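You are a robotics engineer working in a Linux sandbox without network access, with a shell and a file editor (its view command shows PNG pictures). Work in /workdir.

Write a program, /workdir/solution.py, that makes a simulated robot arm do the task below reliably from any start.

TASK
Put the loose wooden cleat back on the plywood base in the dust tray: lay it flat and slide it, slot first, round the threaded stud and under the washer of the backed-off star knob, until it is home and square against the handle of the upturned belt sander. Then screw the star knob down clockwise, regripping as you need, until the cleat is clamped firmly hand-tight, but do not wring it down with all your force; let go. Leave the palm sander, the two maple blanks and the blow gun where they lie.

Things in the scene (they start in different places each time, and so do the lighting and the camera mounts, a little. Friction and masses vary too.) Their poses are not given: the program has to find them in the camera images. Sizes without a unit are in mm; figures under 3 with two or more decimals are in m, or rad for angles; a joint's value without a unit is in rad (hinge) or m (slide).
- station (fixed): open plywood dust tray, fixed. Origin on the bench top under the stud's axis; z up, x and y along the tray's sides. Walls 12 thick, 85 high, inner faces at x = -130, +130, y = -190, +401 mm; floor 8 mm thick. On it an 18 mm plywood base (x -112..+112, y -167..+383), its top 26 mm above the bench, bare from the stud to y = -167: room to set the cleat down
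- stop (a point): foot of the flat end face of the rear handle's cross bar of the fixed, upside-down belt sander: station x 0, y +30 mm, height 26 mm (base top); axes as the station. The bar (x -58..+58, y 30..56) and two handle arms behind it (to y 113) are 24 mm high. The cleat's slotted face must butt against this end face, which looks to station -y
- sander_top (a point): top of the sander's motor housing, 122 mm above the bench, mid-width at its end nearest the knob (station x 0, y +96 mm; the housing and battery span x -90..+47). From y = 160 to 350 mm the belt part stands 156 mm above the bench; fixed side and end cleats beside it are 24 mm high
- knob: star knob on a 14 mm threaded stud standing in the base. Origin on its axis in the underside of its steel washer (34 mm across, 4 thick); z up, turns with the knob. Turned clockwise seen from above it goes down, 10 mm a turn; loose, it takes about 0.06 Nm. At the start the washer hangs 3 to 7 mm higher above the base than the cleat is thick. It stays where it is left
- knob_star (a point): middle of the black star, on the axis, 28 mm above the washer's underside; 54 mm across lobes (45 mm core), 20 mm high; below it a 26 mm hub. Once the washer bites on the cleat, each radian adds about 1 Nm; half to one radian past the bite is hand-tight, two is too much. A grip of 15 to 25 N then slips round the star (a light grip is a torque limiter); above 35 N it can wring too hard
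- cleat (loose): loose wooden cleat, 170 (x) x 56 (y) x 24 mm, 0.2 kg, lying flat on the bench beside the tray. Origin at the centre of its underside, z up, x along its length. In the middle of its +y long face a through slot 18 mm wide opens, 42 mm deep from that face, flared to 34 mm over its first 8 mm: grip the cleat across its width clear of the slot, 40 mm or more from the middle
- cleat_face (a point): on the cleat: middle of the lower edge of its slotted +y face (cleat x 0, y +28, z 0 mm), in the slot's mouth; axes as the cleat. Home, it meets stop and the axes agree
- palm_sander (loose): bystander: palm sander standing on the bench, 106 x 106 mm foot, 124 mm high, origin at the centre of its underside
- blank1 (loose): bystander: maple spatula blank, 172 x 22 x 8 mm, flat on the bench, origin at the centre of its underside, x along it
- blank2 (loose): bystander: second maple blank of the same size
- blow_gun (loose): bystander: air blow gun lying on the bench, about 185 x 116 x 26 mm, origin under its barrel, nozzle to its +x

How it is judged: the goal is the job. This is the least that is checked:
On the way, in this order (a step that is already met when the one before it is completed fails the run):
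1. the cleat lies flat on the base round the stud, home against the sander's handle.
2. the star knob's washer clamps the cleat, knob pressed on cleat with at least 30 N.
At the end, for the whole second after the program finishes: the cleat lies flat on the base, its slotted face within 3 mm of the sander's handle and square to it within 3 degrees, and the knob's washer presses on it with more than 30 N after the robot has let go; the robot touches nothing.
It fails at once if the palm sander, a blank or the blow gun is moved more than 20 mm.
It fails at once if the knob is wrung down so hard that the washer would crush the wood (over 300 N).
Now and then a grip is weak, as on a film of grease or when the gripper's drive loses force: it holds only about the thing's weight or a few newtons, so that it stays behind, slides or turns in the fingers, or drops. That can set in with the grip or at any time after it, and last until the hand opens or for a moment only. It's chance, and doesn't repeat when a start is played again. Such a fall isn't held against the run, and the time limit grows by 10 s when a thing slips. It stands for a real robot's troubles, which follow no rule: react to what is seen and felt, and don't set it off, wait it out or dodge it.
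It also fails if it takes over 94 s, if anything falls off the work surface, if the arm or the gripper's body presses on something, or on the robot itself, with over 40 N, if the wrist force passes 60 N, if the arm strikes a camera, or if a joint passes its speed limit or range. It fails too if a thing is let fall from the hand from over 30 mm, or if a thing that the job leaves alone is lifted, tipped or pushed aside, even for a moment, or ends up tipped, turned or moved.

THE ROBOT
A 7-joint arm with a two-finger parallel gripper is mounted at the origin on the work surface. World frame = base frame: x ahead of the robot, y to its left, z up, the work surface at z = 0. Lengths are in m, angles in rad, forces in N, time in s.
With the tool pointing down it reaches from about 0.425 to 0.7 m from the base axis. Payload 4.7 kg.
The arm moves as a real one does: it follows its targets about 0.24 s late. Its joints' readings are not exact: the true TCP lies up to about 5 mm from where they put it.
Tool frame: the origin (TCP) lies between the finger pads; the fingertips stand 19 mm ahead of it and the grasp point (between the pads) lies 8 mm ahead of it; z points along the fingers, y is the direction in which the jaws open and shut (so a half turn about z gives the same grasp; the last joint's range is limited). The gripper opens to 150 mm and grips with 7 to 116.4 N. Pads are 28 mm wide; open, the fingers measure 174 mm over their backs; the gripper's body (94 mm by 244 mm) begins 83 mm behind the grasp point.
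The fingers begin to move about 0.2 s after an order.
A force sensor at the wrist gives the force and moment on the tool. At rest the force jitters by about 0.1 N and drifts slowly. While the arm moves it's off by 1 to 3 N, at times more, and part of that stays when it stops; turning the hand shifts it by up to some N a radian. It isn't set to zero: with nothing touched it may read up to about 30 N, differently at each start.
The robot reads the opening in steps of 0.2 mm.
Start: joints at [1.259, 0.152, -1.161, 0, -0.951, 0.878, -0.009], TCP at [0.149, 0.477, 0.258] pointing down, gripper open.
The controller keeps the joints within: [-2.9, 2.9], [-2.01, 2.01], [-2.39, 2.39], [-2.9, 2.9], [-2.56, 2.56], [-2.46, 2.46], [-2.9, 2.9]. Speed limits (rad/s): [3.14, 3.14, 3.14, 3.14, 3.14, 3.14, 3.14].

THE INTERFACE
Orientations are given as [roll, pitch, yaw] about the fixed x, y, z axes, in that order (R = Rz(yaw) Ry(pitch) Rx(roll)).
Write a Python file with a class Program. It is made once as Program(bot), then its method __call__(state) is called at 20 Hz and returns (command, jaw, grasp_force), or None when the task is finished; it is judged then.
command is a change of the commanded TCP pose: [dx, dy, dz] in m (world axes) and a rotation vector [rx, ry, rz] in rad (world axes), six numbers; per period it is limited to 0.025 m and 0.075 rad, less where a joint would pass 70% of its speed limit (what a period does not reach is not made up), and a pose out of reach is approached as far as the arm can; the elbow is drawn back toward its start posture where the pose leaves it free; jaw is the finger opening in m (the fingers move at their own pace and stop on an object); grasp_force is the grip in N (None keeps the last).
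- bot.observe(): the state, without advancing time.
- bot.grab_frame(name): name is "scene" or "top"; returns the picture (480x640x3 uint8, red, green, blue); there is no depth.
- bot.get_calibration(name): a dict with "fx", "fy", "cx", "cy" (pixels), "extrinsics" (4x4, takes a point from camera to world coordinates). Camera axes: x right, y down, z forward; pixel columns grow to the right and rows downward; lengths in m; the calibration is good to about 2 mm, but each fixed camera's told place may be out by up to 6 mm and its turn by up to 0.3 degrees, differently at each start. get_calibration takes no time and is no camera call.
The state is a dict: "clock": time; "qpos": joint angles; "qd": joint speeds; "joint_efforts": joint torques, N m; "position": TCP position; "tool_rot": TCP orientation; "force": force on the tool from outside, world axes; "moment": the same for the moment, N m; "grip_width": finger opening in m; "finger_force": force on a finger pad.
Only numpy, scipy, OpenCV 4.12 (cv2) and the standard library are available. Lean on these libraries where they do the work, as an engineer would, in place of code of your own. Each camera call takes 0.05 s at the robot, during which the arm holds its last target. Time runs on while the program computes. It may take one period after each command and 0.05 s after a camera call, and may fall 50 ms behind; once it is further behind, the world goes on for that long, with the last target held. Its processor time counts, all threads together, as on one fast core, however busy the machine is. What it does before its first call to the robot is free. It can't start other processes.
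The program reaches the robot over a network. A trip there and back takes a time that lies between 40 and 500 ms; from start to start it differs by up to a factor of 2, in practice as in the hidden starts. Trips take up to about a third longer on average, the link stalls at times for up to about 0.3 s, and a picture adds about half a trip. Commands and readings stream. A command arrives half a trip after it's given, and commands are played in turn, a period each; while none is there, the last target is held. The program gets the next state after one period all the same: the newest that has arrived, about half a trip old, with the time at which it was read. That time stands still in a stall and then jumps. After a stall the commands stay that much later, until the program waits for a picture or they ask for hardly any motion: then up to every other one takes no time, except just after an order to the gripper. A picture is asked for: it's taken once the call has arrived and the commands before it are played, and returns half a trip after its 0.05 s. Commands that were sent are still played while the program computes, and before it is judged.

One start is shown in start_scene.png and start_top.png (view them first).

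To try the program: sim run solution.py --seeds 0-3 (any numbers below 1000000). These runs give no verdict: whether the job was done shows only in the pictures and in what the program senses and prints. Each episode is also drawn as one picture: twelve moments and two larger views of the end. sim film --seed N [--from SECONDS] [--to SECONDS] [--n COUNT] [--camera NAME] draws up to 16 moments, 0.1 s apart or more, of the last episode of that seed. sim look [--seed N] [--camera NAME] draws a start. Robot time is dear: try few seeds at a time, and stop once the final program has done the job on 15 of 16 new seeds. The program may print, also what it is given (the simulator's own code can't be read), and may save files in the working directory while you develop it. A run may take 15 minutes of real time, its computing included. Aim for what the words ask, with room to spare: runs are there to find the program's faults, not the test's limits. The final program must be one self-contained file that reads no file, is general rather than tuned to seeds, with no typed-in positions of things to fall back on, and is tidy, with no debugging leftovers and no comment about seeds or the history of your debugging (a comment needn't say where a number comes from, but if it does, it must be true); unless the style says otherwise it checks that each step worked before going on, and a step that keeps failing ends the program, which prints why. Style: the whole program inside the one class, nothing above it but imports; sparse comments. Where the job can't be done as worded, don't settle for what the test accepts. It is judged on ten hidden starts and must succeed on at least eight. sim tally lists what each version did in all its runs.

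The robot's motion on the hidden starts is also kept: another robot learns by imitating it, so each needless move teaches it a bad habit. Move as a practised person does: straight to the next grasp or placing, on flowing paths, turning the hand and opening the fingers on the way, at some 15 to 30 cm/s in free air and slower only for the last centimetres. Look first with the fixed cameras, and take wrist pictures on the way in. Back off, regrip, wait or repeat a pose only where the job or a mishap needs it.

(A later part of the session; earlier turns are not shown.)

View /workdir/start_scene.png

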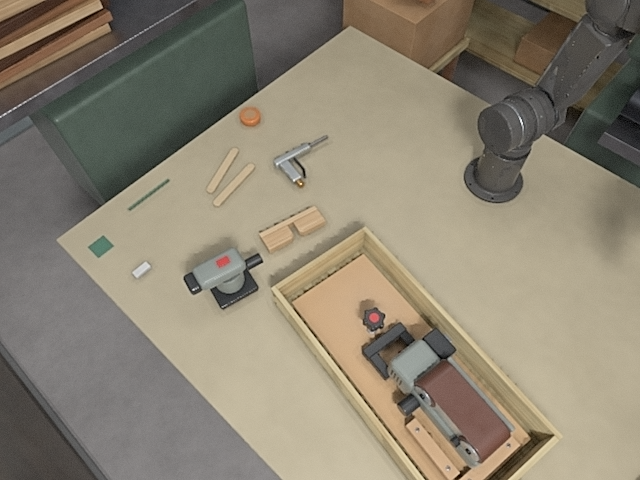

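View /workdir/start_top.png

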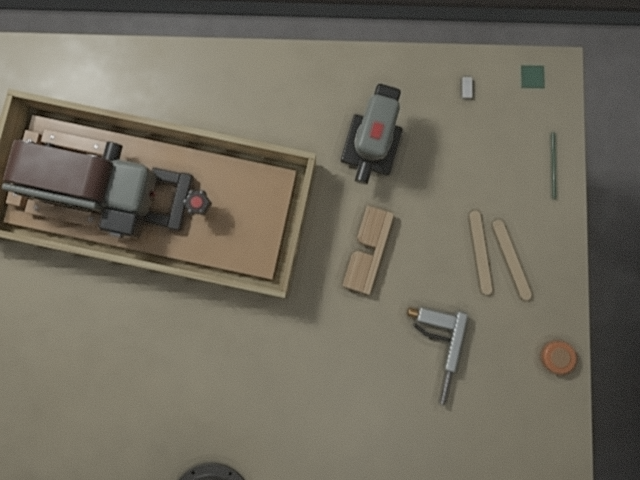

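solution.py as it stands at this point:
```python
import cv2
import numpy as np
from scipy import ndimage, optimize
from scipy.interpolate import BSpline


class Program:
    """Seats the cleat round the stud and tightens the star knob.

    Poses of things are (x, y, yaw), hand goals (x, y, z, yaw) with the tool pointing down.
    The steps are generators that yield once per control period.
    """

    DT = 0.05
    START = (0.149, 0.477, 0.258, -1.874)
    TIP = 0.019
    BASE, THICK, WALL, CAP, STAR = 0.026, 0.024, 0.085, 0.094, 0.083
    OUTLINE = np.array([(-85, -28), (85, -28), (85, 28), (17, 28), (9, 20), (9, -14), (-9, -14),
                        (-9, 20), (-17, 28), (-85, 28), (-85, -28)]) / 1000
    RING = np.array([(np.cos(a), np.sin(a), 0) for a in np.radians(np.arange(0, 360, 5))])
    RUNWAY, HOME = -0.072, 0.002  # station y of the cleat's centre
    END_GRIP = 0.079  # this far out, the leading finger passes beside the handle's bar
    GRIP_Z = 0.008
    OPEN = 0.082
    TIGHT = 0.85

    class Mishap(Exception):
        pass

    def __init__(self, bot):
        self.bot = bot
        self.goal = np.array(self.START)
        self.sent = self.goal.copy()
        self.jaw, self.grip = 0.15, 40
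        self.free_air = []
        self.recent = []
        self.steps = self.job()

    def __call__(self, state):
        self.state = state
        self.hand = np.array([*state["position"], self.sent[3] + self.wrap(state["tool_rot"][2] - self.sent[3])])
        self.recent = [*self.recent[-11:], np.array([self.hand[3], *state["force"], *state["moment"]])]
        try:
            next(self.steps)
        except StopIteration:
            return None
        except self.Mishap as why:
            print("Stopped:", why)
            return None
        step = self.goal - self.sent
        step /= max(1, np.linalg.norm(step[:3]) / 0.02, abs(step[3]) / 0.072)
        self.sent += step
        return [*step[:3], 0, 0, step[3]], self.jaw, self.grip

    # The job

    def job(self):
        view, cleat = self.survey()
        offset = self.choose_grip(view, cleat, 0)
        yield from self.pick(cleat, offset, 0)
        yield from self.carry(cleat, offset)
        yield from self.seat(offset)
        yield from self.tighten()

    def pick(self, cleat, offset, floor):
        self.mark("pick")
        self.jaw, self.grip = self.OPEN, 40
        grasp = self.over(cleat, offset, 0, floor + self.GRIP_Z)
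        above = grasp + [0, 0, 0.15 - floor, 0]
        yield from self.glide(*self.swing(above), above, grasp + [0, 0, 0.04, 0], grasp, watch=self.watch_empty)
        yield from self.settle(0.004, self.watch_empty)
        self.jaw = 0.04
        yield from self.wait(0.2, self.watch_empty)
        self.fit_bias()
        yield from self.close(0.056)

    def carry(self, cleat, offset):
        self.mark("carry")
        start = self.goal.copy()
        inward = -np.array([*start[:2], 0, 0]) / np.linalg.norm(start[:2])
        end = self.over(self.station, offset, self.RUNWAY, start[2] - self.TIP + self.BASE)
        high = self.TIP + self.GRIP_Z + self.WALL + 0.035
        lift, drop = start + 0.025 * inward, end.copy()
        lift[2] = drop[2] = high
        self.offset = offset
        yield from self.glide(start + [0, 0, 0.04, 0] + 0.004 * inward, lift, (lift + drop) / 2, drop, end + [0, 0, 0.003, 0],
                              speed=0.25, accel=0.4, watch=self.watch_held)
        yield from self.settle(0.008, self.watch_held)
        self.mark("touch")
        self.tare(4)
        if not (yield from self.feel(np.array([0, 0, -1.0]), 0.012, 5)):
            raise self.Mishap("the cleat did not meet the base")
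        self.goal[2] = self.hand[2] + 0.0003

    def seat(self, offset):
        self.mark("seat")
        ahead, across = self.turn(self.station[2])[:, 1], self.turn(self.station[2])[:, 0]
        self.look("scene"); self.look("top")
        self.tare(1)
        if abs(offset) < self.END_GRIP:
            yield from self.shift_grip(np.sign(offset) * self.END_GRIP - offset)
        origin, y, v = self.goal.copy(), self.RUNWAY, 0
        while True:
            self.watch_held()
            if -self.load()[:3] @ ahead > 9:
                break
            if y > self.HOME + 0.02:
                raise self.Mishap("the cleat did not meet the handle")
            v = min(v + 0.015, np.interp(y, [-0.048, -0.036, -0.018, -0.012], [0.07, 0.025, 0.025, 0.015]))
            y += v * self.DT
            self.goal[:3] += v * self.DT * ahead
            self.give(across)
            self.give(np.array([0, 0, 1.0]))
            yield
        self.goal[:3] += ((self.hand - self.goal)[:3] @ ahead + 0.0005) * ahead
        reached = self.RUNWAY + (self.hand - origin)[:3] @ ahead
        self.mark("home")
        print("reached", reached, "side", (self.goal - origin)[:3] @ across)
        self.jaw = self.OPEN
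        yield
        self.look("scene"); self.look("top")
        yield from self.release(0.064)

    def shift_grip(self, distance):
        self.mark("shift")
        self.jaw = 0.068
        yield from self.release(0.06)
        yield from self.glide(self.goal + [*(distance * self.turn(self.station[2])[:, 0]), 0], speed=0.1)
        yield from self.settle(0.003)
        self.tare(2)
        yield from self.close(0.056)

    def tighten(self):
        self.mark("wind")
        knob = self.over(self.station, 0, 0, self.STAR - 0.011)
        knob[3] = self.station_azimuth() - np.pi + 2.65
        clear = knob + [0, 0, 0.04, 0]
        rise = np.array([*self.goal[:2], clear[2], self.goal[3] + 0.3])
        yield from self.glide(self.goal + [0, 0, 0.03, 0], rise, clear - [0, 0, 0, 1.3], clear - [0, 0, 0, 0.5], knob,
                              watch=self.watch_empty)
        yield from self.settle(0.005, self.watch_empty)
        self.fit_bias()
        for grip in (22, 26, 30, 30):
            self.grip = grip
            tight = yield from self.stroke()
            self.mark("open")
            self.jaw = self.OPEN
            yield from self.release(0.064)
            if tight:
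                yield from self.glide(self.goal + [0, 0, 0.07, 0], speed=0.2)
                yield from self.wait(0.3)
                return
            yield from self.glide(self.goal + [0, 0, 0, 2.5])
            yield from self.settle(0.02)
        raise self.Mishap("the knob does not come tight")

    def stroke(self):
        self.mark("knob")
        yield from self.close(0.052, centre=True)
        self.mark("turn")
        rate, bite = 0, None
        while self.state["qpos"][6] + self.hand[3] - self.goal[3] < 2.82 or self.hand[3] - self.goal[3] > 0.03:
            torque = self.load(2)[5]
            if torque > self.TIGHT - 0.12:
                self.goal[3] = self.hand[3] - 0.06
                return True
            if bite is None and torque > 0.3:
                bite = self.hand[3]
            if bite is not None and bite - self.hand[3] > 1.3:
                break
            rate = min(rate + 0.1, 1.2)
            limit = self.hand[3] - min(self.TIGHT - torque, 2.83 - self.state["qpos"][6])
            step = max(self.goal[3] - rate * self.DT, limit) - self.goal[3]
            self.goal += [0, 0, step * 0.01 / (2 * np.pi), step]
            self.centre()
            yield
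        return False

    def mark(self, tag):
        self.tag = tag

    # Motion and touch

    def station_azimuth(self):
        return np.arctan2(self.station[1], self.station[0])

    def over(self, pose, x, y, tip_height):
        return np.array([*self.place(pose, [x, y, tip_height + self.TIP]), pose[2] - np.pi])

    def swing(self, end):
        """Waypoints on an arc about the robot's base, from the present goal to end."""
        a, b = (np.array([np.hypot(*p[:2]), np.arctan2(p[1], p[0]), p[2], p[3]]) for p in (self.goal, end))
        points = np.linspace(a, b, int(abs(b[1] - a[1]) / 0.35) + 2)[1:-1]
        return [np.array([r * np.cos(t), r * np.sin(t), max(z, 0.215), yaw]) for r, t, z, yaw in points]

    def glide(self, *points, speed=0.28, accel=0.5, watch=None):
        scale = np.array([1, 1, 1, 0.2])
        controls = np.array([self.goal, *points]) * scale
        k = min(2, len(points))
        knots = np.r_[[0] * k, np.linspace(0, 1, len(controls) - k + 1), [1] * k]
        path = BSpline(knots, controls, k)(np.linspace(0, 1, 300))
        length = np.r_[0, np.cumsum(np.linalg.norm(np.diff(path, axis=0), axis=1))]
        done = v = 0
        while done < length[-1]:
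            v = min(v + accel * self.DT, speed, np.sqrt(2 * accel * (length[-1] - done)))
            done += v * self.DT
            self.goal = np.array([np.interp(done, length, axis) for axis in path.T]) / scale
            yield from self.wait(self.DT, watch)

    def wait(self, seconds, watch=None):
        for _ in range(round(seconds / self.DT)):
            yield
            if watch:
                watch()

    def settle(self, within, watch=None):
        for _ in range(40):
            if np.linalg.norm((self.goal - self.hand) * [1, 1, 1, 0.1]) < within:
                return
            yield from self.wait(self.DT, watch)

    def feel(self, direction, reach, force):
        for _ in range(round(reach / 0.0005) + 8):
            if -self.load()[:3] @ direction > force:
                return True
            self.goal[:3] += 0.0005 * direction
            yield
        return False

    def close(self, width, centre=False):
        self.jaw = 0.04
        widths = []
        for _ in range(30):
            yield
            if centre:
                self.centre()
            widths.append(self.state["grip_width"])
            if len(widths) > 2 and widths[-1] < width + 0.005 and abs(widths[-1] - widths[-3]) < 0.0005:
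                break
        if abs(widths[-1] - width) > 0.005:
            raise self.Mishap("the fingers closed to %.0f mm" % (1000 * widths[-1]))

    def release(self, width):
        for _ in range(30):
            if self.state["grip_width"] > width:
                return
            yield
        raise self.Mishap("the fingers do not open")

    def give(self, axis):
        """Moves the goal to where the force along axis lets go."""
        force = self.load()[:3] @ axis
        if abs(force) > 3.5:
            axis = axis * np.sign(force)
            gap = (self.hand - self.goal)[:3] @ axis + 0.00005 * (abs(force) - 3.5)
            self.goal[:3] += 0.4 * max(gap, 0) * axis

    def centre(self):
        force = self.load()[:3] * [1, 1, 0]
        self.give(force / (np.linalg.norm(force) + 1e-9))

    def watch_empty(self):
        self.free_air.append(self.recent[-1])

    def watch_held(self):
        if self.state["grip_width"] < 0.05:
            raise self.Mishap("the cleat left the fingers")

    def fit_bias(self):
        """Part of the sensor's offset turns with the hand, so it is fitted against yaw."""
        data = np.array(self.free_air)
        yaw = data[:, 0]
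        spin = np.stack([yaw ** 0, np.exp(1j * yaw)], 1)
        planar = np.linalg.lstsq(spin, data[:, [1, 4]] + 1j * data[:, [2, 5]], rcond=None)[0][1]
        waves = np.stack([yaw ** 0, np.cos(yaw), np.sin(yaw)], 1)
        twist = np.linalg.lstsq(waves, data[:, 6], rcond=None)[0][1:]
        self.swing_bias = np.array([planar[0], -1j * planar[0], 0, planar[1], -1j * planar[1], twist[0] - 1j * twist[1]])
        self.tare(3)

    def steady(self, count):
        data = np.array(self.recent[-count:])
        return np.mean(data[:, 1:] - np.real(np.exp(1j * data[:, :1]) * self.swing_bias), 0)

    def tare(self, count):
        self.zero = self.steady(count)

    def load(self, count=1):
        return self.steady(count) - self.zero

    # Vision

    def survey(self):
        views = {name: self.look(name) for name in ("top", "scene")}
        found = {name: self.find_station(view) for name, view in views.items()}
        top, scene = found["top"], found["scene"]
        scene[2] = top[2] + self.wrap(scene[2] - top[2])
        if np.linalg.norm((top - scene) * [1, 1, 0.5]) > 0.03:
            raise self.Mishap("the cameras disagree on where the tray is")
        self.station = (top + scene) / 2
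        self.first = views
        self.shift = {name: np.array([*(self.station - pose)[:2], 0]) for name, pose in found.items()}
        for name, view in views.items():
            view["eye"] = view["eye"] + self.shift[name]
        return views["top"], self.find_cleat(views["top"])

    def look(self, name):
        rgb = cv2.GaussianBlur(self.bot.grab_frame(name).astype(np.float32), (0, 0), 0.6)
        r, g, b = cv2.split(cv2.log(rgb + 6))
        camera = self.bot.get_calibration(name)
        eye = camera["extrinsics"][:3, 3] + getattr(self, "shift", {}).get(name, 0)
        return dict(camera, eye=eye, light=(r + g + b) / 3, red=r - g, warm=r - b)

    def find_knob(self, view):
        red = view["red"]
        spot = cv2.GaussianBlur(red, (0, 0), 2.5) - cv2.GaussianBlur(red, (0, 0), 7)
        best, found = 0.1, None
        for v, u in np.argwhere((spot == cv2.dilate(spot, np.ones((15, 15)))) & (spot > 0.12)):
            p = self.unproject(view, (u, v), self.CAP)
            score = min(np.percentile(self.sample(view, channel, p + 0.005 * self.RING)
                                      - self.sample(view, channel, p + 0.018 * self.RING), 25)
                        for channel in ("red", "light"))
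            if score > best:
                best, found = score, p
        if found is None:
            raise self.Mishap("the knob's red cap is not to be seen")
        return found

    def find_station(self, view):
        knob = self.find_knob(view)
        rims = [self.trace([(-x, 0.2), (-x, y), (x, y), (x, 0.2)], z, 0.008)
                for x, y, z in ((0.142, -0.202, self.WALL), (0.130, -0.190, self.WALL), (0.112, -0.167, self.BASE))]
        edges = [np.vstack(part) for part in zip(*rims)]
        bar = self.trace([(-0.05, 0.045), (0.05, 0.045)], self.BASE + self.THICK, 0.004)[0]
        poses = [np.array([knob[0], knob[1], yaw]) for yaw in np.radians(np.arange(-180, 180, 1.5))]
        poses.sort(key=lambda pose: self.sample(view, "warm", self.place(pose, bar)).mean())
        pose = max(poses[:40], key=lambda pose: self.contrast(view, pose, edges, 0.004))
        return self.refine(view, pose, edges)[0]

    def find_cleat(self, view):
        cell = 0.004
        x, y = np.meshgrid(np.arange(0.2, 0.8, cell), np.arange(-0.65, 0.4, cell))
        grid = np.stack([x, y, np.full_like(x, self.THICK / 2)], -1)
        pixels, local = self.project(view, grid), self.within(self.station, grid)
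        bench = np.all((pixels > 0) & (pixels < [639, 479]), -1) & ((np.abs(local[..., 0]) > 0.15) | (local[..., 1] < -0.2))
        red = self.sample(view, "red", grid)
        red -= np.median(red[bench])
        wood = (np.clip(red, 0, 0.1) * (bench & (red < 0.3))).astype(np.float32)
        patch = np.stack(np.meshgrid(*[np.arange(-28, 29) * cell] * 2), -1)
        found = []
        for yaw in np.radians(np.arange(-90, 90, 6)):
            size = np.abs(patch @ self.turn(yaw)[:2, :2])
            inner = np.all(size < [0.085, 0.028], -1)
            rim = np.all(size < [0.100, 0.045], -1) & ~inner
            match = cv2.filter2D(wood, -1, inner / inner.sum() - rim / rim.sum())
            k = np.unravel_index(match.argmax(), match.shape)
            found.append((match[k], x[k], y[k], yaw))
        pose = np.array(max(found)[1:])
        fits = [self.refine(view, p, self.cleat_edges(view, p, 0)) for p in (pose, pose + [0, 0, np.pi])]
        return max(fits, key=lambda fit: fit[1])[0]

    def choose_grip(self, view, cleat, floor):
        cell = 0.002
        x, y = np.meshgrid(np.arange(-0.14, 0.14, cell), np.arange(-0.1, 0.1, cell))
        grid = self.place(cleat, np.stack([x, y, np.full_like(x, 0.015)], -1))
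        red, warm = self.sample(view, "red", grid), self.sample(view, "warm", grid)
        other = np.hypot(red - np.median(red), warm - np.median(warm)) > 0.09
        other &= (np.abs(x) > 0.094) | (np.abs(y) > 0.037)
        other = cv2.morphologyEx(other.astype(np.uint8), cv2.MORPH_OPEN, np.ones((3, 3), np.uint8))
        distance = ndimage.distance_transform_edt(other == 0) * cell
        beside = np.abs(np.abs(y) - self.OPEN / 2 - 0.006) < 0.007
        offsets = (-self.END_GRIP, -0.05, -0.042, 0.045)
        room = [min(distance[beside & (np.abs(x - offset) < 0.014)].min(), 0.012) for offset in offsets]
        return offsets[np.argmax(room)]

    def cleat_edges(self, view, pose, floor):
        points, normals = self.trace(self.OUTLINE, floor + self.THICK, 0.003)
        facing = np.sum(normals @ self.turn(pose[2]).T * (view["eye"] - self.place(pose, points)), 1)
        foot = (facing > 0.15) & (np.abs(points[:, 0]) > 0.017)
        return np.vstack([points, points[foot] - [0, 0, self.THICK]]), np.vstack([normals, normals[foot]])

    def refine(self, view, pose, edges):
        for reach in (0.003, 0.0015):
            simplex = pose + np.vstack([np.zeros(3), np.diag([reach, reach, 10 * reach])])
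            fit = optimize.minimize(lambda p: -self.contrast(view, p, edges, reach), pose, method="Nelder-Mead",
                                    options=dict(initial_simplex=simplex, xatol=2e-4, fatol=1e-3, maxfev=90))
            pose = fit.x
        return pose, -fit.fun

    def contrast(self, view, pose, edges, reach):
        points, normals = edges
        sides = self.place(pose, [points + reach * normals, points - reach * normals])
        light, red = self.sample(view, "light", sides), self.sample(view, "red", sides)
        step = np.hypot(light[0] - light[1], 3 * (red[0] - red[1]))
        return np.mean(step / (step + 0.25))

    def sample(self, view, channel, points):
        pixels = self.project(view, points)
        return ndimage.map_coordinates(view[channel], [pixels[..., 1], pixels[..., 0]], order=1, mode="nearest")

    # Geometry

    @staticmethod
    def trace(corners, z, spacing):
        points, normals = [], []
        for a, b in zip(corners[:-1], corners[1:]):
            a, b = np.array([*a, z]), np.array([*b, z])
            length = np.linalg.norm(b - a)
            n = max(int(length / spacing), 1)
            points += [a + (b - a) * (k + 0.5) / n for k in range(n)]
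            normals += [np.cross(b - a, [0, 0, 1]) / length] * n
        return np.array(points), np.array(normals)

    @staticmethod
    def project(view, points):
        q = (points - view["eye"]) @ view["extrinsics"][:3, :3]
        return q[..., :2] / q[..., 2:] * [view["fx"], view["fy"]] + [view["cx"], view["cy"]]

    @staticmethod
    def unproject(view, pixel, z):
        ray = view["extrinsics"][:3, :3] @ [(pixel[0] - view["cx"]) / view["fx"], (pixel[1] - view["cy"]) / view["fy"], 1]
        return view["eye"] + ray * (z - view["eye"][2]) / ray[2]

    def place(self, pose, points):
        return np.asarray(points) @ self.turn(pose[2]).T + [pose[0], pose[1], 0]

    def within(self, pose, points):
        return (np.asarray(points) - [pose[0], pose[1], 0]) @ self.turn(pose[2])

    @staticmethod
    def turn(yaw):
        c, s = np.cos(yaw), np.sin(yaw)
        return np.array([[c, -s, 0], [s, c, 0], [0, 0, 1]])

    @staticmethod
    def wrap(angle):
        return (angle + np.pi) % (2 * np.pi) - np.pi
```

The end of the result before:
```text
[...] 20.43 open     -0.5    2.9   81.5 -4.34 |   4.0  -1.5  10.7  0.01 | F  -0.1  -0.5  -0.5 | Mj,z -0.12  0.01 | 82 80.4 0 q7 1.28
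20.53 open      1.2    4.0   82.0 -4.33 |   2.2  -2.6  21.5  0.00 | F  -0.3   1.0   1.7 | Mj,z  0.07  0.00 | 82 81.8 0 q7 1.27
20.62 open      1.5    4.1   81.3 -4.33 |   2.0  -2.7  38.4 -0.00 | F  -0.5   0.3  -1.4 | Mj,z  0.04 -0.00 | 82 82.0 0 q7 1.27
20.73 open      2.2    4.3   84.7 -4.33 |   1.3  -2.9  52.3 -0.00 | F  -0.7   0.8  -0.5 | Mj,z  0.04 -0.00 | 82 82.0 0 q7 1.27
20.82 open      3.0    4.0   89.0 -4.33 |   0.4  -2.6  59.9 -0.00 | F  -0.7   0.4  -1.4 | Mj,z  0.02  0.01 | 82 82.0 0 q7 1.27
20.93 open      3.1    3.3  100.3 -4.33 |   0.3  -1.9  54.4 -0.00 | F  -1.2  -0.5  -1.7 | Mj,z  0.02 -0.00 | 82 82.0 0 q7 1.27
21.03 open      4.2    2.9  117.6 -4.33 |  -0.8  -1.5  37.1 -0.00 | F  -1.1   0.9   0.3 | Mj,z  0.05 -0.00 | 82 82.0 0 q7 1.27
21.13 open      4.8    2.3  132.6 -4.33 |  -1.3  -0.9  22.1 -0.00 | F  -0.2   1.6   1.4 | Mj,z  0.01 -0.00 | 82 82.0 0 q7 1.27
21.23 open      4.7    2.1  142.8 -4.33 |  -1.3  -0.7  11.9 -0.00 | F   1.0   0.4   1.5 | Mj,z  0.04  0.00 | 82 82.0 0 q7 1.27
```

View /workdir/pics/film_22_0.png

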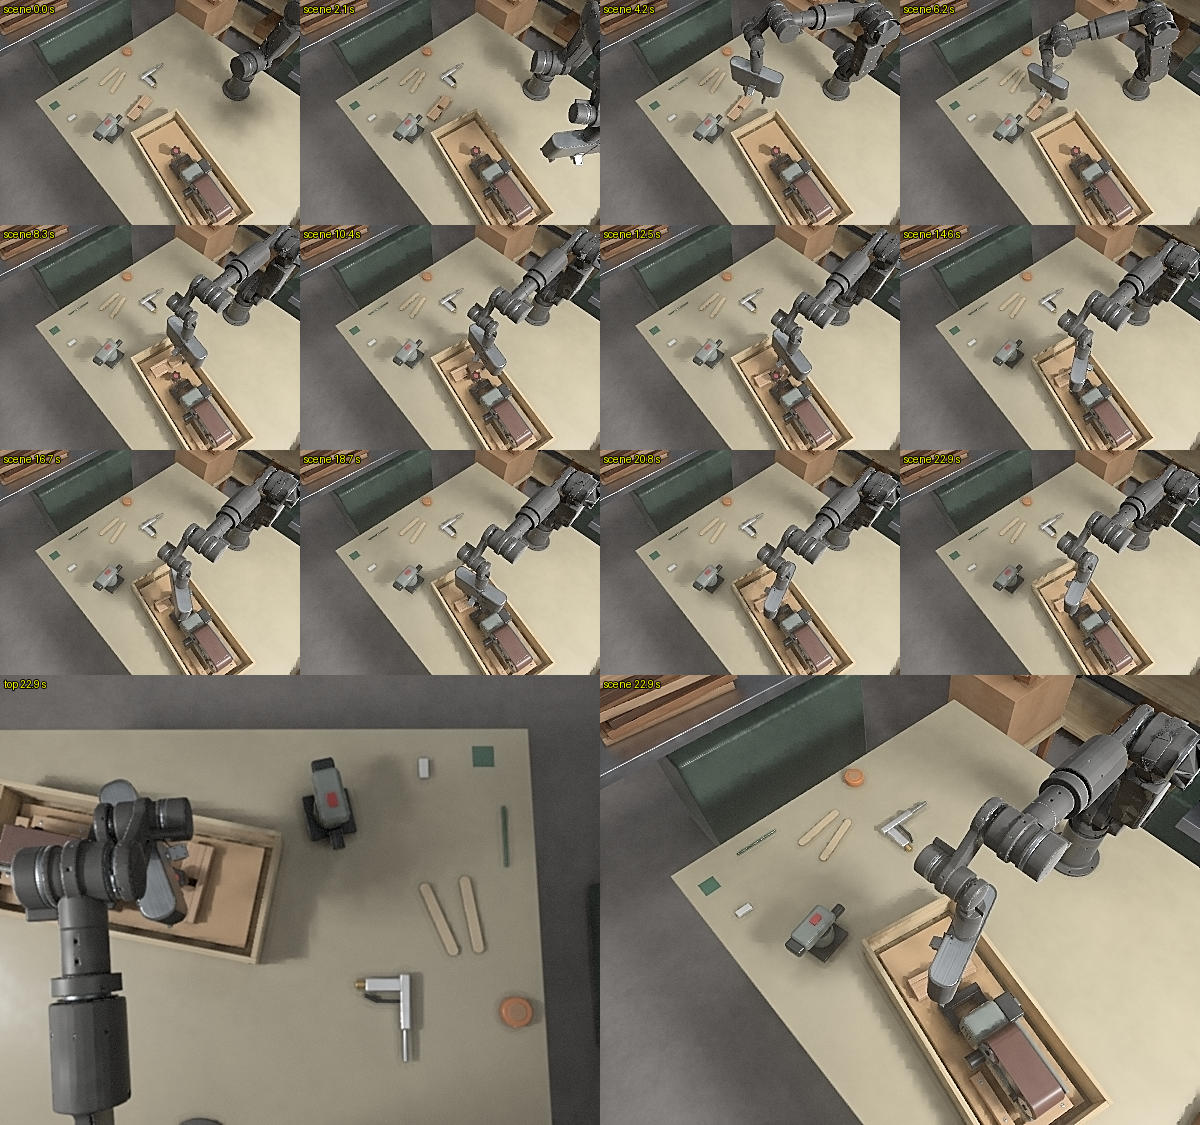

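```bash
cd /workdir; python3 - <<'E'
import pickle,numpy as np
np.set_printoptions(precision=2,suppress=True,linewidth=220,floatmode='fixed',sign=' ')
def dump(L,a,b,k,off=0):
  S=[l for l in L if a<=l['clock']<=b]
  for l in S[::k]:
    print('%.2f'%l['clock'],(l['goal'][:3]-l['position'])*1e3+off,(l['qpos']-S[0]['qpos'])*1e3,l['joint_efforts']-S[0]['joint_efforts'],l['force']-S[0]['force'])
  print(S[0]['qpos'],S[0]['joint_efforts'])
L=pickle.load(open('data/exp0.pkl','rb'))[0]
dump(L,12,17.6,3,np.array([1.8,.55,4]))
L=pickle.load(open('data/r_17847744.pkl','rb'))[0]
dump(L,8.7,12.6,2)
dump(L,5.4,6.8,1)
E
```

```text
12.00 [-0.06 -0.77 -0.15] [ 0.00  0.00  0.00  0.00  0.00  0.00  0.00] [ 0.00  0.00  0.00  0.00  0.00  0.00  0.00] [ 0.00  0.00  0.00]
12.15 [-0.04 -0.63 -0.01] [-0.01  0.04 -0.35 -0.32  0.38 -0.01  0.13] [-0.77  0.01 -0.01  0.01  0.01  0.03 -0.00] [ 0.03  0.03  0.05]
12.30 [-0.08 -0.57  0.07] [-0.01  0.07 -0.54 -0.44  0.71  0.00  0.18] [-1.54 -0.08 -0.01  0.00 -0.00  0.14 -0.01] [-0.17  0.16 -0.02]
12.73 [-0.19 -0.54 -1.06] [ 0.01  0.06 -0.80 -0.56  1.29  0.03  0.25] [-3.76 -0.72 -0.02 -0.00  0.01  0.63 -0.00] [-0.18  0.14  0.07]
12.88 [-0.19 -0.20 -2.15] [-0.64  0.06 -1.13 -0.59  1.64 -0.02  0.27] [-2.51  0.57 -0.07 -0.02 -0.01  0.61 -0.01] [-0.15  0.15  0.18]
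13.03 [ 0.04 -0.10 -2.74] [-0.88  0.50 -2.14 -0.56  2.45 -0.06  0.25] [-2.58  0.23 -0.25 -0.01 -0.14  0.16  0.00] [ 0.36 -0.31  0.20]
13.18 [ 0.37 -0.08 -2.56] [-0.93  1.86 -3.96 -0.57  3.48 -1.19  0.24] [-2.47 -0.13 -0.01 -0.02  0.01  0.00  0.00] [-0.21  0.26  0.20]
13.33 [ 0.10 -0.08 -2.66] [-0.91  2.88 -5.57 -0.57  4.81 -3.23  0.27] [-2.32 -0.03 -0.06 -0.04 -0.01 -0.00  0.01] [-0.23 -0.03  0.12]
13.48 [ 0.06 -0.09 -2.67] [-0.91  3.97 -7.28 -0.55  6.07 -4.89  0.25] [-2.16 -0.03 -0.10 -0.04 -0.02  0.00  0.01] [-0.61  0.32  0.17]
13.62 [ 0.04 -0.09 -2.76] [-0.90  4.96 -8.92 -0.56  7.25 -6.42  0.26] [-2.02 -0.05 -0.10 -0.04 -0.02  0.01  0.01] [-0.50  0.08 -0.05]
13.78 [ 0.02 -0.09 -2.69] [ -0.90   6.15 -10.71  -0.56   8.56  -8.16   0.28] [-1.85 -0.06 -0.12 -0.06 -0.03  0.00  0.00] [-0.21  0.01  0.31]
13.93 [-0.02 -0.08 -2.71] [ -0.92   7.26 -12.39  -0.56   9.84  -9.74   0.26] [-1.71 -0.09 -0.13 -0.06 -0.04 -0.01  0.01] [-0.46  0.05  0.27]
14.08 [-0.06 -0.08 -2.74] [ -0.91   8.36 -14.04  -0.55  11.10 -11.35   0.26] [-1.55  0.09 -0.26 -0.06 -0.07  0.02  0.01] [-0.52  0.29  0.98]
14.23 [-0.36 -0.07 -3.09] [ -0.95   9.23 -15.22  -0.54  12.41 -12.82   0.23] [-1.39  0.93 -1.10 -0.08 -0.05 -0.09  0.00] [-1.32  0.28  3.06]
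14.38 [-0.44 -0.05 -3.41] [ -0.95   9.25 -15.49  -0.56  13.19 -12.45   0.16] [-1.27  4.34 -3.05 -0.08  0.17 -0.82  0.01] [-2.67 -0.27 11.38]
14.53 [-0.55 -0.07 -3.34] [ -0.94   9.31 -15.70  -0.52  13.98 -12.11  -0.40] [-1.28  6.64 -4.54 -0.08  0.43 -1.41  0.01] [-3.88 -0.19 17.46]
14.68 [-0.55 -0.07 -3.35] [ -0.94   9.20 -15.85  -0.55  14.28 -11.90  -0.41] [-1.28  7.59 -5.06 -0.07  0.63 -1.64  0.02] [-4.79 -0.29 19.74]
14.82 [-0.55 -0.07 -3.34] [ -0.93   9.17 -15.94  -0.54  14.44 -11.83  -0.44] [-1.27  7.80 -5.22 -0.08  0.71 -1.68  0.02] [-5.05 -0.30 20.64]
14.97 [-0.55 -0.08 -3.34] [ -0.94   9.12 -16.00  -0.51  14.53 -11.77  -0.43] [-1.29  7.79 -5.30 -0.07  0.78 -1.67  0.01] [-5.26 -0.32 21.09]
15.13 [-0.56 -0.07 -3.34] [ -0.94   9.09 -16.04  -0.53  14.61 -11.74  -0.46] [-1.28  7.71 -5.33 -0.07  0.85 -1.62  0.02] [-5.40 -0.32 21.44]
15.28 [-0.57 -0.06 -3.33] [ -0.97   9.10 -16.06  -0.51  14.68 -11.72  -0.42] [-1.28  7.63 -5.36 -0.07  0.89 -1.59  0.02] [-5.50 -0.33 21.67]
15.72 [-1.28 -0.04 -2.63] [ -0.98  10.07 -16.78  -0.53  16.10 -13.60   4.96] [-1.28  3.30 -4.29 -0.08  0.02 -0.95  0.02] [-2.72  0.82 17.92]
15.86 [-1.29 -0.03 -2.62] [ -0.93   9.81 -17.13  -0.60  16.28 -13.78   4.86] [-1.28  6.27 -4.45 -0.08  0.11 -0.93  0.01] [-2.60  0.50 14.86]
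16.02 [-1.27 -0.06 -2.63] [ -0.87   9.84 -17.09  -0.60  16.25 -13.71   4.89] [-1.28  6.21 -4.51 -0.06  0.18 -0.90  0.01] [-2.75  0.23 15.30]
16.17 [-1.29 -0.06 -2.62] [ -0.88   9.87 -17.08  -0.59  16.29 -13.72   4.90] [-1.28  6.14 -4.57 -0.07  0.26 -0.88  0.01] [-2.72  0.22 15.43]
16.31 [-1.28 -0.04 -2.62] [ -0.90   9.84 -17.10  -0.63  16.27 -13.72   4.89] [-1.28  6.08 -4.63 -0.07  0.33 -0.85  0.02] [-2.76  0.15 15.37]
16.40 [-1.27 -0.04 -2.63] [ -0.90   9.84 -17.09  -0.62  16.26 -13.70   4.88] [-1.27  6.05 -4.66 -0.07  0.38 -0.83  0.02] [-2.82  0.21 15.36]
16.60 [-1.29 -0.04 -2.63] [ -0.89   9.86 -17.06  -0.62  16.28 -13.71   4.91] [-1.28  5.98 -4.73 -0.08  0.47 -0.79  0.01] [-2.73  0.22 15.43]
16.77 [-1.28 -0.04 -2.63] [ -0.90   9.83 -17.09  -0.62  16.26 -13.73   4.90] [-1.28  5.92 -4.79 -0.07  0.54 -0.76  0.02] [-2.78  0.19 15.35]
16.91 [-1.27 -0.04 -2.62] [ -0.90   9.85 -17.09  -0.62  16.26 -13.71   4.90] [-1.29  5.88 -4.83 -0.07  0.59 -0.73  0.02] [-2.67  0.26 15.40]
17.06 [-2.30 -0.04 -0.13] [ -0.90  12.07 -20.56  -0.58  17.39 -21.78   4.95] [-1.18  1.23 -1.02 -0.07 -0.24  0.89 -0.33] [-0.36 -0.09  2.56]
17.21 [-2.24 -0.03  0.03] [ -0.91  12.36 -20.61  -0.58  17.44 -21.78   2.94] [-1.03  0.72 -1.36 -0.07 -0.29  2.41 -0.36] [-0.02  0.08  2.02]
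17.37 [-1.29 -0.04  0.05] [ -0.91  12.38 -20.63  -0.60  17.43 -19.07   1.64] [-0.87  0.73 -1.64 -0.07 -0.32  2.42 -0.36] [-0.20 -0.07  1.90]
17.51 [-0.68 -0.08 12.06] [ -0.90  12.37 -20.67  -0.55  17.44 -17.33   1.03] [-0.72  0.56 -1.89 -0.07 -0.32  2.40 -0.36] [-0.29 -0.11  1.78]
[-0.02  0.20 -1.56  0.00 -0.83  0.55  0.18] [ -1.39 -20.24  15.18  -3.42   4.33  -1.29   0.18]
8.73 [-0.20 -1.10 -4.20] [ 0.00  0.00  0.00  0.00  0.00  0.00  0.00] [ 0.00  0.00  0.00  0.00  0.00  0.00  0.00] [ 0.00  0.00  0.00]
8.83 [-0.30 -1.08 -3.71] [-0.03  1.36 -2.17 -0.02  1.64 -2.17  0.95] [-0.49  0.31 -0.23 -0.49 -0.05  0.01  0.00] [-0.46 -0.06 -0.41]
8.94 [-0.24 -1.07 -3.35] [-0.01  2.59 -4.15 -0.05  3.02 -3.90  1.44] [-0.93  0.33 -0.25 -1.00 -0.04  0.00  0.00] [-0.72 -0.41 -0.18]
9.03 [-0.17 -1.06 -3.29] [-0.04  3.56 -5.69 -0.04  4.08 -5.20  1.66] [-1.24  0.32 -0.28 -1.45 -0.04  0.01  0.02] [-0.59 -0.58  0.57]
9.13 [-0.34 -1.07 -3.33] [-0.01  4.48 -7.10 -0.05  5.37 -6.67  1.81] [-1.57  0.73 -0.59 -1.96 -0.15  0.08  0.01] [-0.58 -0.38  0.90]
9.24 [-0.48 -0.17  0.30] [ 0.06  5.07 -8.09 -0.50  6.70 -7.66  0.98] [-1.92  2.64 -1.66 -1.63 -0.29 -0.26  0.02] [-0.96 -0.13  4.65]
9.74 [ 0.17  3.61  0.56] [ 0.04  5.02 -8.72 -0.72  8.43 -6.59  0.02] [-2.16  8.51 -5.53 -1.97  0.71 -1.70  0.07] [-5.48  0.17 21.02]
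9.84 [ 1.45  9.97  0.62] [ 0.04  5.02 -8.72 -0.70  8.44 -6.57  0.21] [ 0.67  4.01 -1.76 -1.97 -0.01 -1.03  0.11] [-5.32  0.10 21.11]
9.94 [  2.74  16.72   0.64] [ 0.56  5.07 -8.70 -1.02  8.50 -6.69  2.57] [ 2.81  4.22  2.63 -1.43 -0.55 -0.17  0.13] [-5.01 -0.66 20.58]
10.03 [  3.99  23.34   0.62] [ 1.51  5.06 -8.67 -1.54  8.60 -6.87  8.07] [ 2.82  9.63  7.49 -1.40 -0.51  0.55  0.13] [-4.27 -0.59 19.72]
10.13 [  4.96  28.75   0.75] [ 2.92  6.00 -7.61 -2.04  8.47 -6.52 17.48] [ 7.74 10.09 10.01 -0.51 -0.01  1.30  0.14] [-5.46 -2.94 25.07]
10.23 [  4.06  30.40   0.66] [ 14.57   8.86  -4.18 -10.30   9.66  -6.19  34.21] [ 4.90  9.09  9.78 -0.42 -0.37  1.64 -0.01] [-4.14 -2.62 22.38]
10.33 [  1.97  27.57   0.63] [ 26.81  12.55  -0.14 -11.67  11.96  -6.73  55.38] [ 4.20  8.06  9.85 -0.06 -1.23  2.38 -0.02] [-0.63 -4.16 18.75]
10.43 [  0.57  24.37   0.64] [ 38.19  16.10   3.72 -11.68  13.79  -6.16  66.75] [ 4.53  7.66 10.05 -0.06 -1.46  2.51 -0.05] [-0.05 -3.76 18.30]
10.54 [-0.25 21.90  0.64] [ 48.03  19.17   7.16 -11.69  14.75  -5.52  76.51] [ 4.41  7.54 10.19 -0.07 -1.43  2.51 -0.05] [ 0.28 -4.36 18.17]
10.63 [-0.60 21.13  0.64] [ 54.45  21.25   9.51 -11.68  15.41  -4.98  83.09] [ 4.56  7.46 10.26 -0.06 -1.42  2.52 -0.04] [ 0.24 -4.82 17.92]
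10.74 [-0.92 20.36  0.64] [ 60.85  23.39  11.91 -11.71  16.13  -4.28  89.53] [ 4.71  7.39 10.30 -0.06 -1.42  2.52 -0.06] [-0.01 -4.67 18.05]
10.84 [-1.10 20.15  0.62] [ 66.14  25.17  13.96 -11.72  16.76  -3.63  94.89] [ 4.76  7.35 10.31 -0.06 -1.41  2.52 -0.05] [-0.37 -4.61 17.31]
10.93 [-1.14 20.26  0.64] [ 70.75  26.81  15.78 -11.73  17.26  -2.99  99.55] [ 4.80  7.30 10.33 -0.06 -1.41  2.52 -0.05] [-0.06 -4.69 17.42]
11.04 [-1.32 20.03  0.63] [ 76.05  28.74  17.97 -11.74  17.91  -2.25 104.91] [ 4.82  7.26 10.34 -0.06 -1.40  2.52 -0.05] [ 0.06 -4.54 17.78]
11.14 [-1.46 19.73  0.64] [ 80.88  30.52  19.96 -11.74  18.49  -1.53 109.76] [ 4.84  7.20 10.34 -0.06 -1.41  2.52 -0.06] [-0.76 -4.37 17.76]
11.24 [-1.71 19.08  0.63] [ 85.71  32.33  22.04 -11.74  19.09  -0.81 114.61] [ 4.85  7.14 10.35 -0.06 -1.40  2.52 -0.06] [-0.26 -4.04 17.57]
11.32 [-1.86 18.61  0.63] [ 89.63  33.82  23.73 -11.74  19.55  -0.21 118.50] [ 4.79  7.09 10.35 -0.06 -1.40  2.52 -0.06] [-0.74 -4.53 17.66]
11.44 [-2.17 17.48  0.65] [ 94.68  35.79  25.94 -11.74  20.15   0.56 123.51] [ 4.76  7.03 10.35 -0.06 -1.41  2.52 -0.05] [-0.13 -4.68 16.99]
11.53 [-2.17 17.39  0.61] [ 98.00  37.11  27.55 -12.07  20.43   1.41 128.07] [ 5.43  7.13 10.34 -0.06 -1.22  2.37 -0.18] [-0.42 -6.97 17.57]
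11.64 [-1.64 18.14  0.58] [100.51  38.51  29.27 -13.34  20.44   3.82 132.98] [ 7.25  7.23 10.22  0.98 -0.86  2.37 -0.32] [-0.42 -7.95 19.04]
11.72 [-0.86 18.66  0.56] [102.73  39.43  30.45 -13.67  20.28   6.08 136.03] [ 7.43  7.63 10.36  1.18 -0.60  2.10 -0.36] [-1.23 -8.67 19.75]
11.84 [-3.95  0.88  0.55] [105.24  40.68  31.98 -14.75  20.03   8.09 140.48] [ 9.00  7.96 10.42  1.81 -0.27  1.70 -0.47] [ -2.66 -10.79  21.05]
12.23 [-3.63  2.39  6.47] [ 95.12  41.53  28.02  -6.09  20.15   3.01 106.91] [ -5.23 -25.02  -1.45   3.78  -3.22   1.20  -0.34] [ 0.06 -1.97  2.08]
12.33 [-2.88  2.16 14.85] [ 94.59  39.47  26.28  -4.77  19.96   3.38 103.40] [ -3.64 -25.39  -0.66   3.60  -4.45   2.02  -0.36] [-0.68  0.49  1.95]
12.43 [-3.04  1.34 26.33] [ 95.02  36.40  26.30  -3.35  18.74   2.87 101.44] [ -1.49 -24.96   2.80   3.68  -4.70   2.52  -0.36] [-0.35  0.15  1.94]
12.53 [-0.70  1.24 39.95] [95.04 32.19 26.29 -2.72 15.21  7.42 99.06] [  0.12 -25.49  15.20   3.70  -4.78   2.61  -0.35] [-0.03  0.91  1.58]
[-0.02  0.19 -1.58  0.00 -0.83  0.54  0.17] [  1.55 -20.32  15.31  -1.90   4.33  -1.30   0.17]
5.43 [ 0.28  1.70 -2.20] [ 0.00  0.00  0.00  0.00  0.00  0.00  0.00] [ 0.00  0.00  0.00  0.00  0.00  0.00  0.00] [ 0.00  0.00  0.00]
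5.49 [ 0.11  1.20 -1.37] [ 0.96  0.75 -1.10 -0.03  0.68 -0.87 -0.09] [ 0.07  0.13 -0.10  0.19 -0.02 -0.00  0.00] [-0.03 -0.28  0.44]
5.54 [-0.02  0.85 -0.88] [ 1.58  1.19 -1.76  0.01  1.12 -1.34 -0.20] [ 0.05  0.21 -0.16  0.34 -0.02  0.01  0.01] [ 0.07 -0.06  0.37]
5.58 [-0.09  0.66 -0.60] [ 1.96  1.45 -2.13 -0.01  1.36 -1.62 -0.25] [ 0.07  0.27 -0.19  0.47 -0.03  0.01 -0.00] [-0.08 -0.06  0.37]
5.64 [-0.11  0.42 -0.26] [ 2.36  1.76 -2.58 -0.02  1.62 -1.83 -0.29] [ 0.09  0.31 -0.22  0.66 -0.03  0.01  0.01] [-0.19 -0.05  0.19]
5.68 [-0.11  0.31 -0.09] [ 2.52  1.90 -2.80 -0.02  1.74 -1.93 -0.30] [ 0.10  0.33 -0.24  0.79 -0.04  0.01  0.01] [ 0.18  0.08  0.49]
5.73 [-0.09  0.19  0.06] [ 2.69  2.01 -3.04 -0.02  1.90 -1.94 -0.36] [ 0.12  0.34 -0.25  0.95 -0.04  0.01  0.01] [ 0.23 -0.19  0.53]
5.79 [-0.07  0.18  0.19] [ 2.76  2.14 -3.23 -0.12  2.08 -2.01 -0.11] [ 0.09  0.38 -0.24  1.13 -0.12  0.01  0.01] [-0.16 -1.24  0.04]
5.84 [-0.10  0.17  0.21] [ 2.78  2.15 -3.28 -0.11  2.19 -1.99  0.52] [ 0.24  0.61 -0.40  1.30 -0.04  0.02 -0.04] [ 0.02 -0.49  0.39]
5.88 [-0.12  0.13  0.21] [ 2.77  2.14 -3.28  0.01  2.17 -1.97  0.77] [ 0.17  0.71 -0.51  1.44  0.01  0.04 -0.00] [ 0.13  0.09  0.93]
5.93 [-0.21  0.20  1.19] [ 2.80  2.12 -3.28 -0.04  2.18 -2.00  0.65] [ 0.12  0.80 -0.59  1.60  0.08  0.06 -0.01] [ 0.07  0.02  1.00]
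5.98 [-0.36  0.32  3.19] [ 2.79  2.12 -3.31 -0.05  2.18 -2.00  0.63] [ 0.05  0.92 -0.67  1.75  0.13  0.10 -0.00] [ 0.04 -0.04  1.29]
6.03 [-0.64  0.52  6.17] [ 2.78  2.09 -3.33 -0.05  2.22 -2.04  0.65] [-0.02  1.01 -0.77  1.92  0.21  0.14 -0.01] [ 0.18 -0.03  1.48]
6.08 [-1.03  0.77 10.13] [ 2.77  2.07 -3.34 -0.02  2.21 -2.04  0.66] [-0.08  0.69 -0.81  2.09  0.25  0.20  0.00] [ 0.15 -0.06  1.55]
6.14 [-1.50  1.11 15.12] [ 2.76  2.08 -3.37 -0.03  2.20 -2.02  0.64] [-0.17 -2.05 -0.24  2.27  0.04  0.46 -0.01] [ 0.12 -0.08  1.60]
6.18 [-2.20  1.58 21.05] [ 2.77  2.08 -3.34 -0.03  2.22 -2.03  0.64] [-0.22 -6.46  0.93  2.40 -0.43  0.87 -0.01] [ 0.12 -0.06  1.64]
6.24 [-3.05  2.15 27.98] [ 2.77  2.10 -3.35  0.00  2.21 -2.01  0.65] [ -0.30 -17.16   3.91   2.59  -1.76   1.89  -0.00] [ 0.08  0.08  1.55]
6.28 [-4.11  2.90 35.87] [ 2.77  2.08 -3.37 -0.04  2.33 -1.89  0.68] [ -0.37 -26.94   7.27   2.72  -3.31   2.57  -0.01] [ 0.36 -0.38  0.96]
6.33 [-4.69  3.17 44.46] [ 2.68  1.13 -3.92  0.30  2.03  0.30  1.74] [ -0.44 -30.27  12.93   2.18  -4.80   2.86  -0.06] [ 0.62 -1.76 -1.64]
6.39 [-3.74  2.13 52.07] [ 2.83 -3.47 -4.00  0.82 -2.31  7.17  1.03] [ -0.52 -29.58  22.23   2.11  -4.17   2.23   0.00] [ 0.14 -0.04 -2.71]
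6.44 [-3.15  1.65 59.38] [ 2.80 -9.22 -2.61  0.96 -7.15 15.77  0.71] [ -0.64 -31.27  23.12   2.10  -4.00   2.21   0.00] [-0.54  0.19 -4.22]
6.49 [-3.12  1.64 65.37] [  2.74 -16.73   1.87   0.95 -12.38  28.79   0.48] [ -0.74 -30.32  22.72   2.13  -4.01   2.21   0.00] [-1.45  0.12 -4.39]
6.54 [-5.21  4.11 70.11] [  2.81 -25.98   8.03   0.97 -18.85  36.32  -2.50] [ -0.86 -28.73  22.71   2.13  -3.68   2.00   0.02] [-2.01 -0.30 -2.75]
6.58 [-7.37 10.97 75.22] [  2.79 -32.63  13.09   0.97 -22.47  39.86  -4.16] [ -0.96 -29.10  21.76   2.13  -4.23   2.38   0.10] [-0.71 -0.77 -2.76]
6.64 [-8.63 21.10 70.97] [  2.77 -47.86  24.10   0.93 -31.78  47.86  -4.07] [ -1.15 -27.20  20.99   2.13  -4.26   2.38   0.28] [ 0.84 -0.91 -1.84]
6.68 [-7.92 32.03 68.28] [  2.83 -58.21  31.18   0.96 -38.62  53.75  -4.07] [ -0.89 -27.12  21.23   2.12  -4.23   2.38   0.37] [ 2.37 -0.64 -1.19]
6.74 [-5.62 43.06 59.80] [  2.75 -73.89  41.11   0.92 -49.17  64.28  -2.27] [  0.85 -26.82  21.24   2.12  -4.20   2.39   0.35] [ 0.69 -1.12 -1.52]
6.79 [-1.96 53.02 51.18] [  3.75 -88.66  49.29   0.75 -58.72  76.95   2.55] [  2.90 -25.49  20.52   2.13  -4.23   2.38   0.36] [-0.22 -2.39 -1.89]
[-0.61  0.36 -1.46 -0.00 -0.77  0.55 -0.83] [  3.79 -24.38  14.44  -0.27   4.10  -1.13  -0.18]
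```

```bash
cd /workdir; python3 - <<'E'
s=open('solution.py').read()
a=s.index('        yield from self.glide(start + [0, 0, 0.04, 0] + 0.004');b=s.index('    def seat(')
s=s[:a]+'''        yield from self.glide(start + [0, 0, 0.05, 0], lift, (lift + drop) / 2, drop, end + [0, 0, 0.0008, 0],
                              speed=0.25, accel=0.4, creep=0.01, watch=self.watch_held)
        yield from self.settle(0.005, self.watch_held)

'''+s[b:]
s=s.replace('''        self.tare(1)
        if abs''','''        yield
        self.tare(1)
        if abs''')
s=s.replace("> 9:","> 7:").replace("[-0.048, -0.036, -0.018, -0.012], [0.07, 0.025, 0.025, 0.015]","[-0.045, -0.035, -0.012, -0.004], [0.06, 0.035, 0.035, 0.02]")
s=s.replace("            self.give(np.array([0, 0, 1.0]))\n","")
s=s.replace('''@ ahead + 0.0005) * ahead''','''@ ahead) * ahead''')
s=s.replace('''        self.jaw = self.OPEN
        yield
        self.look("scene"); self.look("top")
        yield from self.release(0.064)
''','''        yield from self.wait(0.2)
        self.jaw = self.OPEN
        yield from self.release(0.064)
        self.look("scene"); self.look("top")
''')
s=s.replace("accel=0.5, watch=None","accel=0.5, creep=0, watch=None")
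s=s.replace("v = min(v + accel * self.DT, speed,","v = min(v + accel * self.DT, speed if done >= creep else 0.035,")
s=s.replace("0.00005 * (abs","0.0002 * (abs")
s=s.replace('''        self.give(force / (np.linalg.norm(force) + 1e-9))
''','''        self.give(force / (np.linalg.norm(force) + 1e-9))
        self.give(np.array([0, 0, 1.0]))
''')
s=s.replace("above = grasp + [0, 0, 0.15 - floor, 0]","above = grasp + [0, 0, 0.16 - floor, 0]").replace("above, grasp + [0, 0, 0.04, 0], grasp, watch","above, grasp + [0, 0, 0.08, 0], grasp, accel=0.4, watch")
open('solution.py','w').write(s)
s=open('devtail.py').read()
s=s[:s.index('def _tag')]+'''    def job(s):
        try: yield from Base.job(s)
        except s.Mishap as e: print('MISHAP', e); return
        print('done at', s.state['clock']); s.tag='away'
        yield from s.glide(s.goal+[0,0,.04,0], s.goal+[-.08,-.3,.06,0],speed=.4,accel=1)
        yield from s.wait(.4)
'''
open('devtail.py','w').write(s)
E
cat solution.py devtail.py > dev.py; sim run dev.py --seeds 0-3
```

```text
seed 0: ran (24.36 s, 0.59 s of it while the program computed)
  peaks (forces smoothed over 0.04 s; joint_speed as a share of its limit): {'wrist_N': 21.17, 'joint_speed': 0.44}
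  printed:
    reached -0.021715592711442938 side 7.928540605297626e-17
    done at 21.175
    data/r_18071367.pkl
seed 1: ran (24.0 s, 0.42 s of it while the program computed)
  peaks (forces smoothed over 0.04 s; joint_speed as a share of its limit): {'wrist_N': 21.25, 'joint_speed': 0.44}
  printed:
    reached -0.02618612036765771 side -1.0596681587725461e-16
    done at 20.8917
    data/r_18073604.pkl
seed 2: ran (24.59 s, 0.39 s of it while the program computed)
  peaks (forces smoothed over 0.04 s; joint_speed as a share of its limit): {'wrist_N': 23.63, 'joint_speed': 0.44}
  printed:
    reached -0.02680113330124821 side -8.155417769681306e-17
    done at 21.5167
    data/r_18075444.pkl
seed 3: ran (26.71 s, 0.63 s of it while the program computed)
  peaks (forces smoothed over 0.04 s; joint_speed as a share of its limit): {'wrist_N': 20.37, 'joint_speed': 0.45}
  printed:
    reached 0.004510891243309667 side -5.35202101951746e-16
    done at 23.5667
    data/r_18073541.pkl
seed 0 drawn, picture: /workdir/pics/film_26_0.png
seed 1 drawn, picture: /workdir/pics/film_26_1.png
seed 2 drawn, picture: /workdir/pics/film_26_2.png
seed 3 drawn, picture: /workdir/pics/film_26_3.png
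4 run
```

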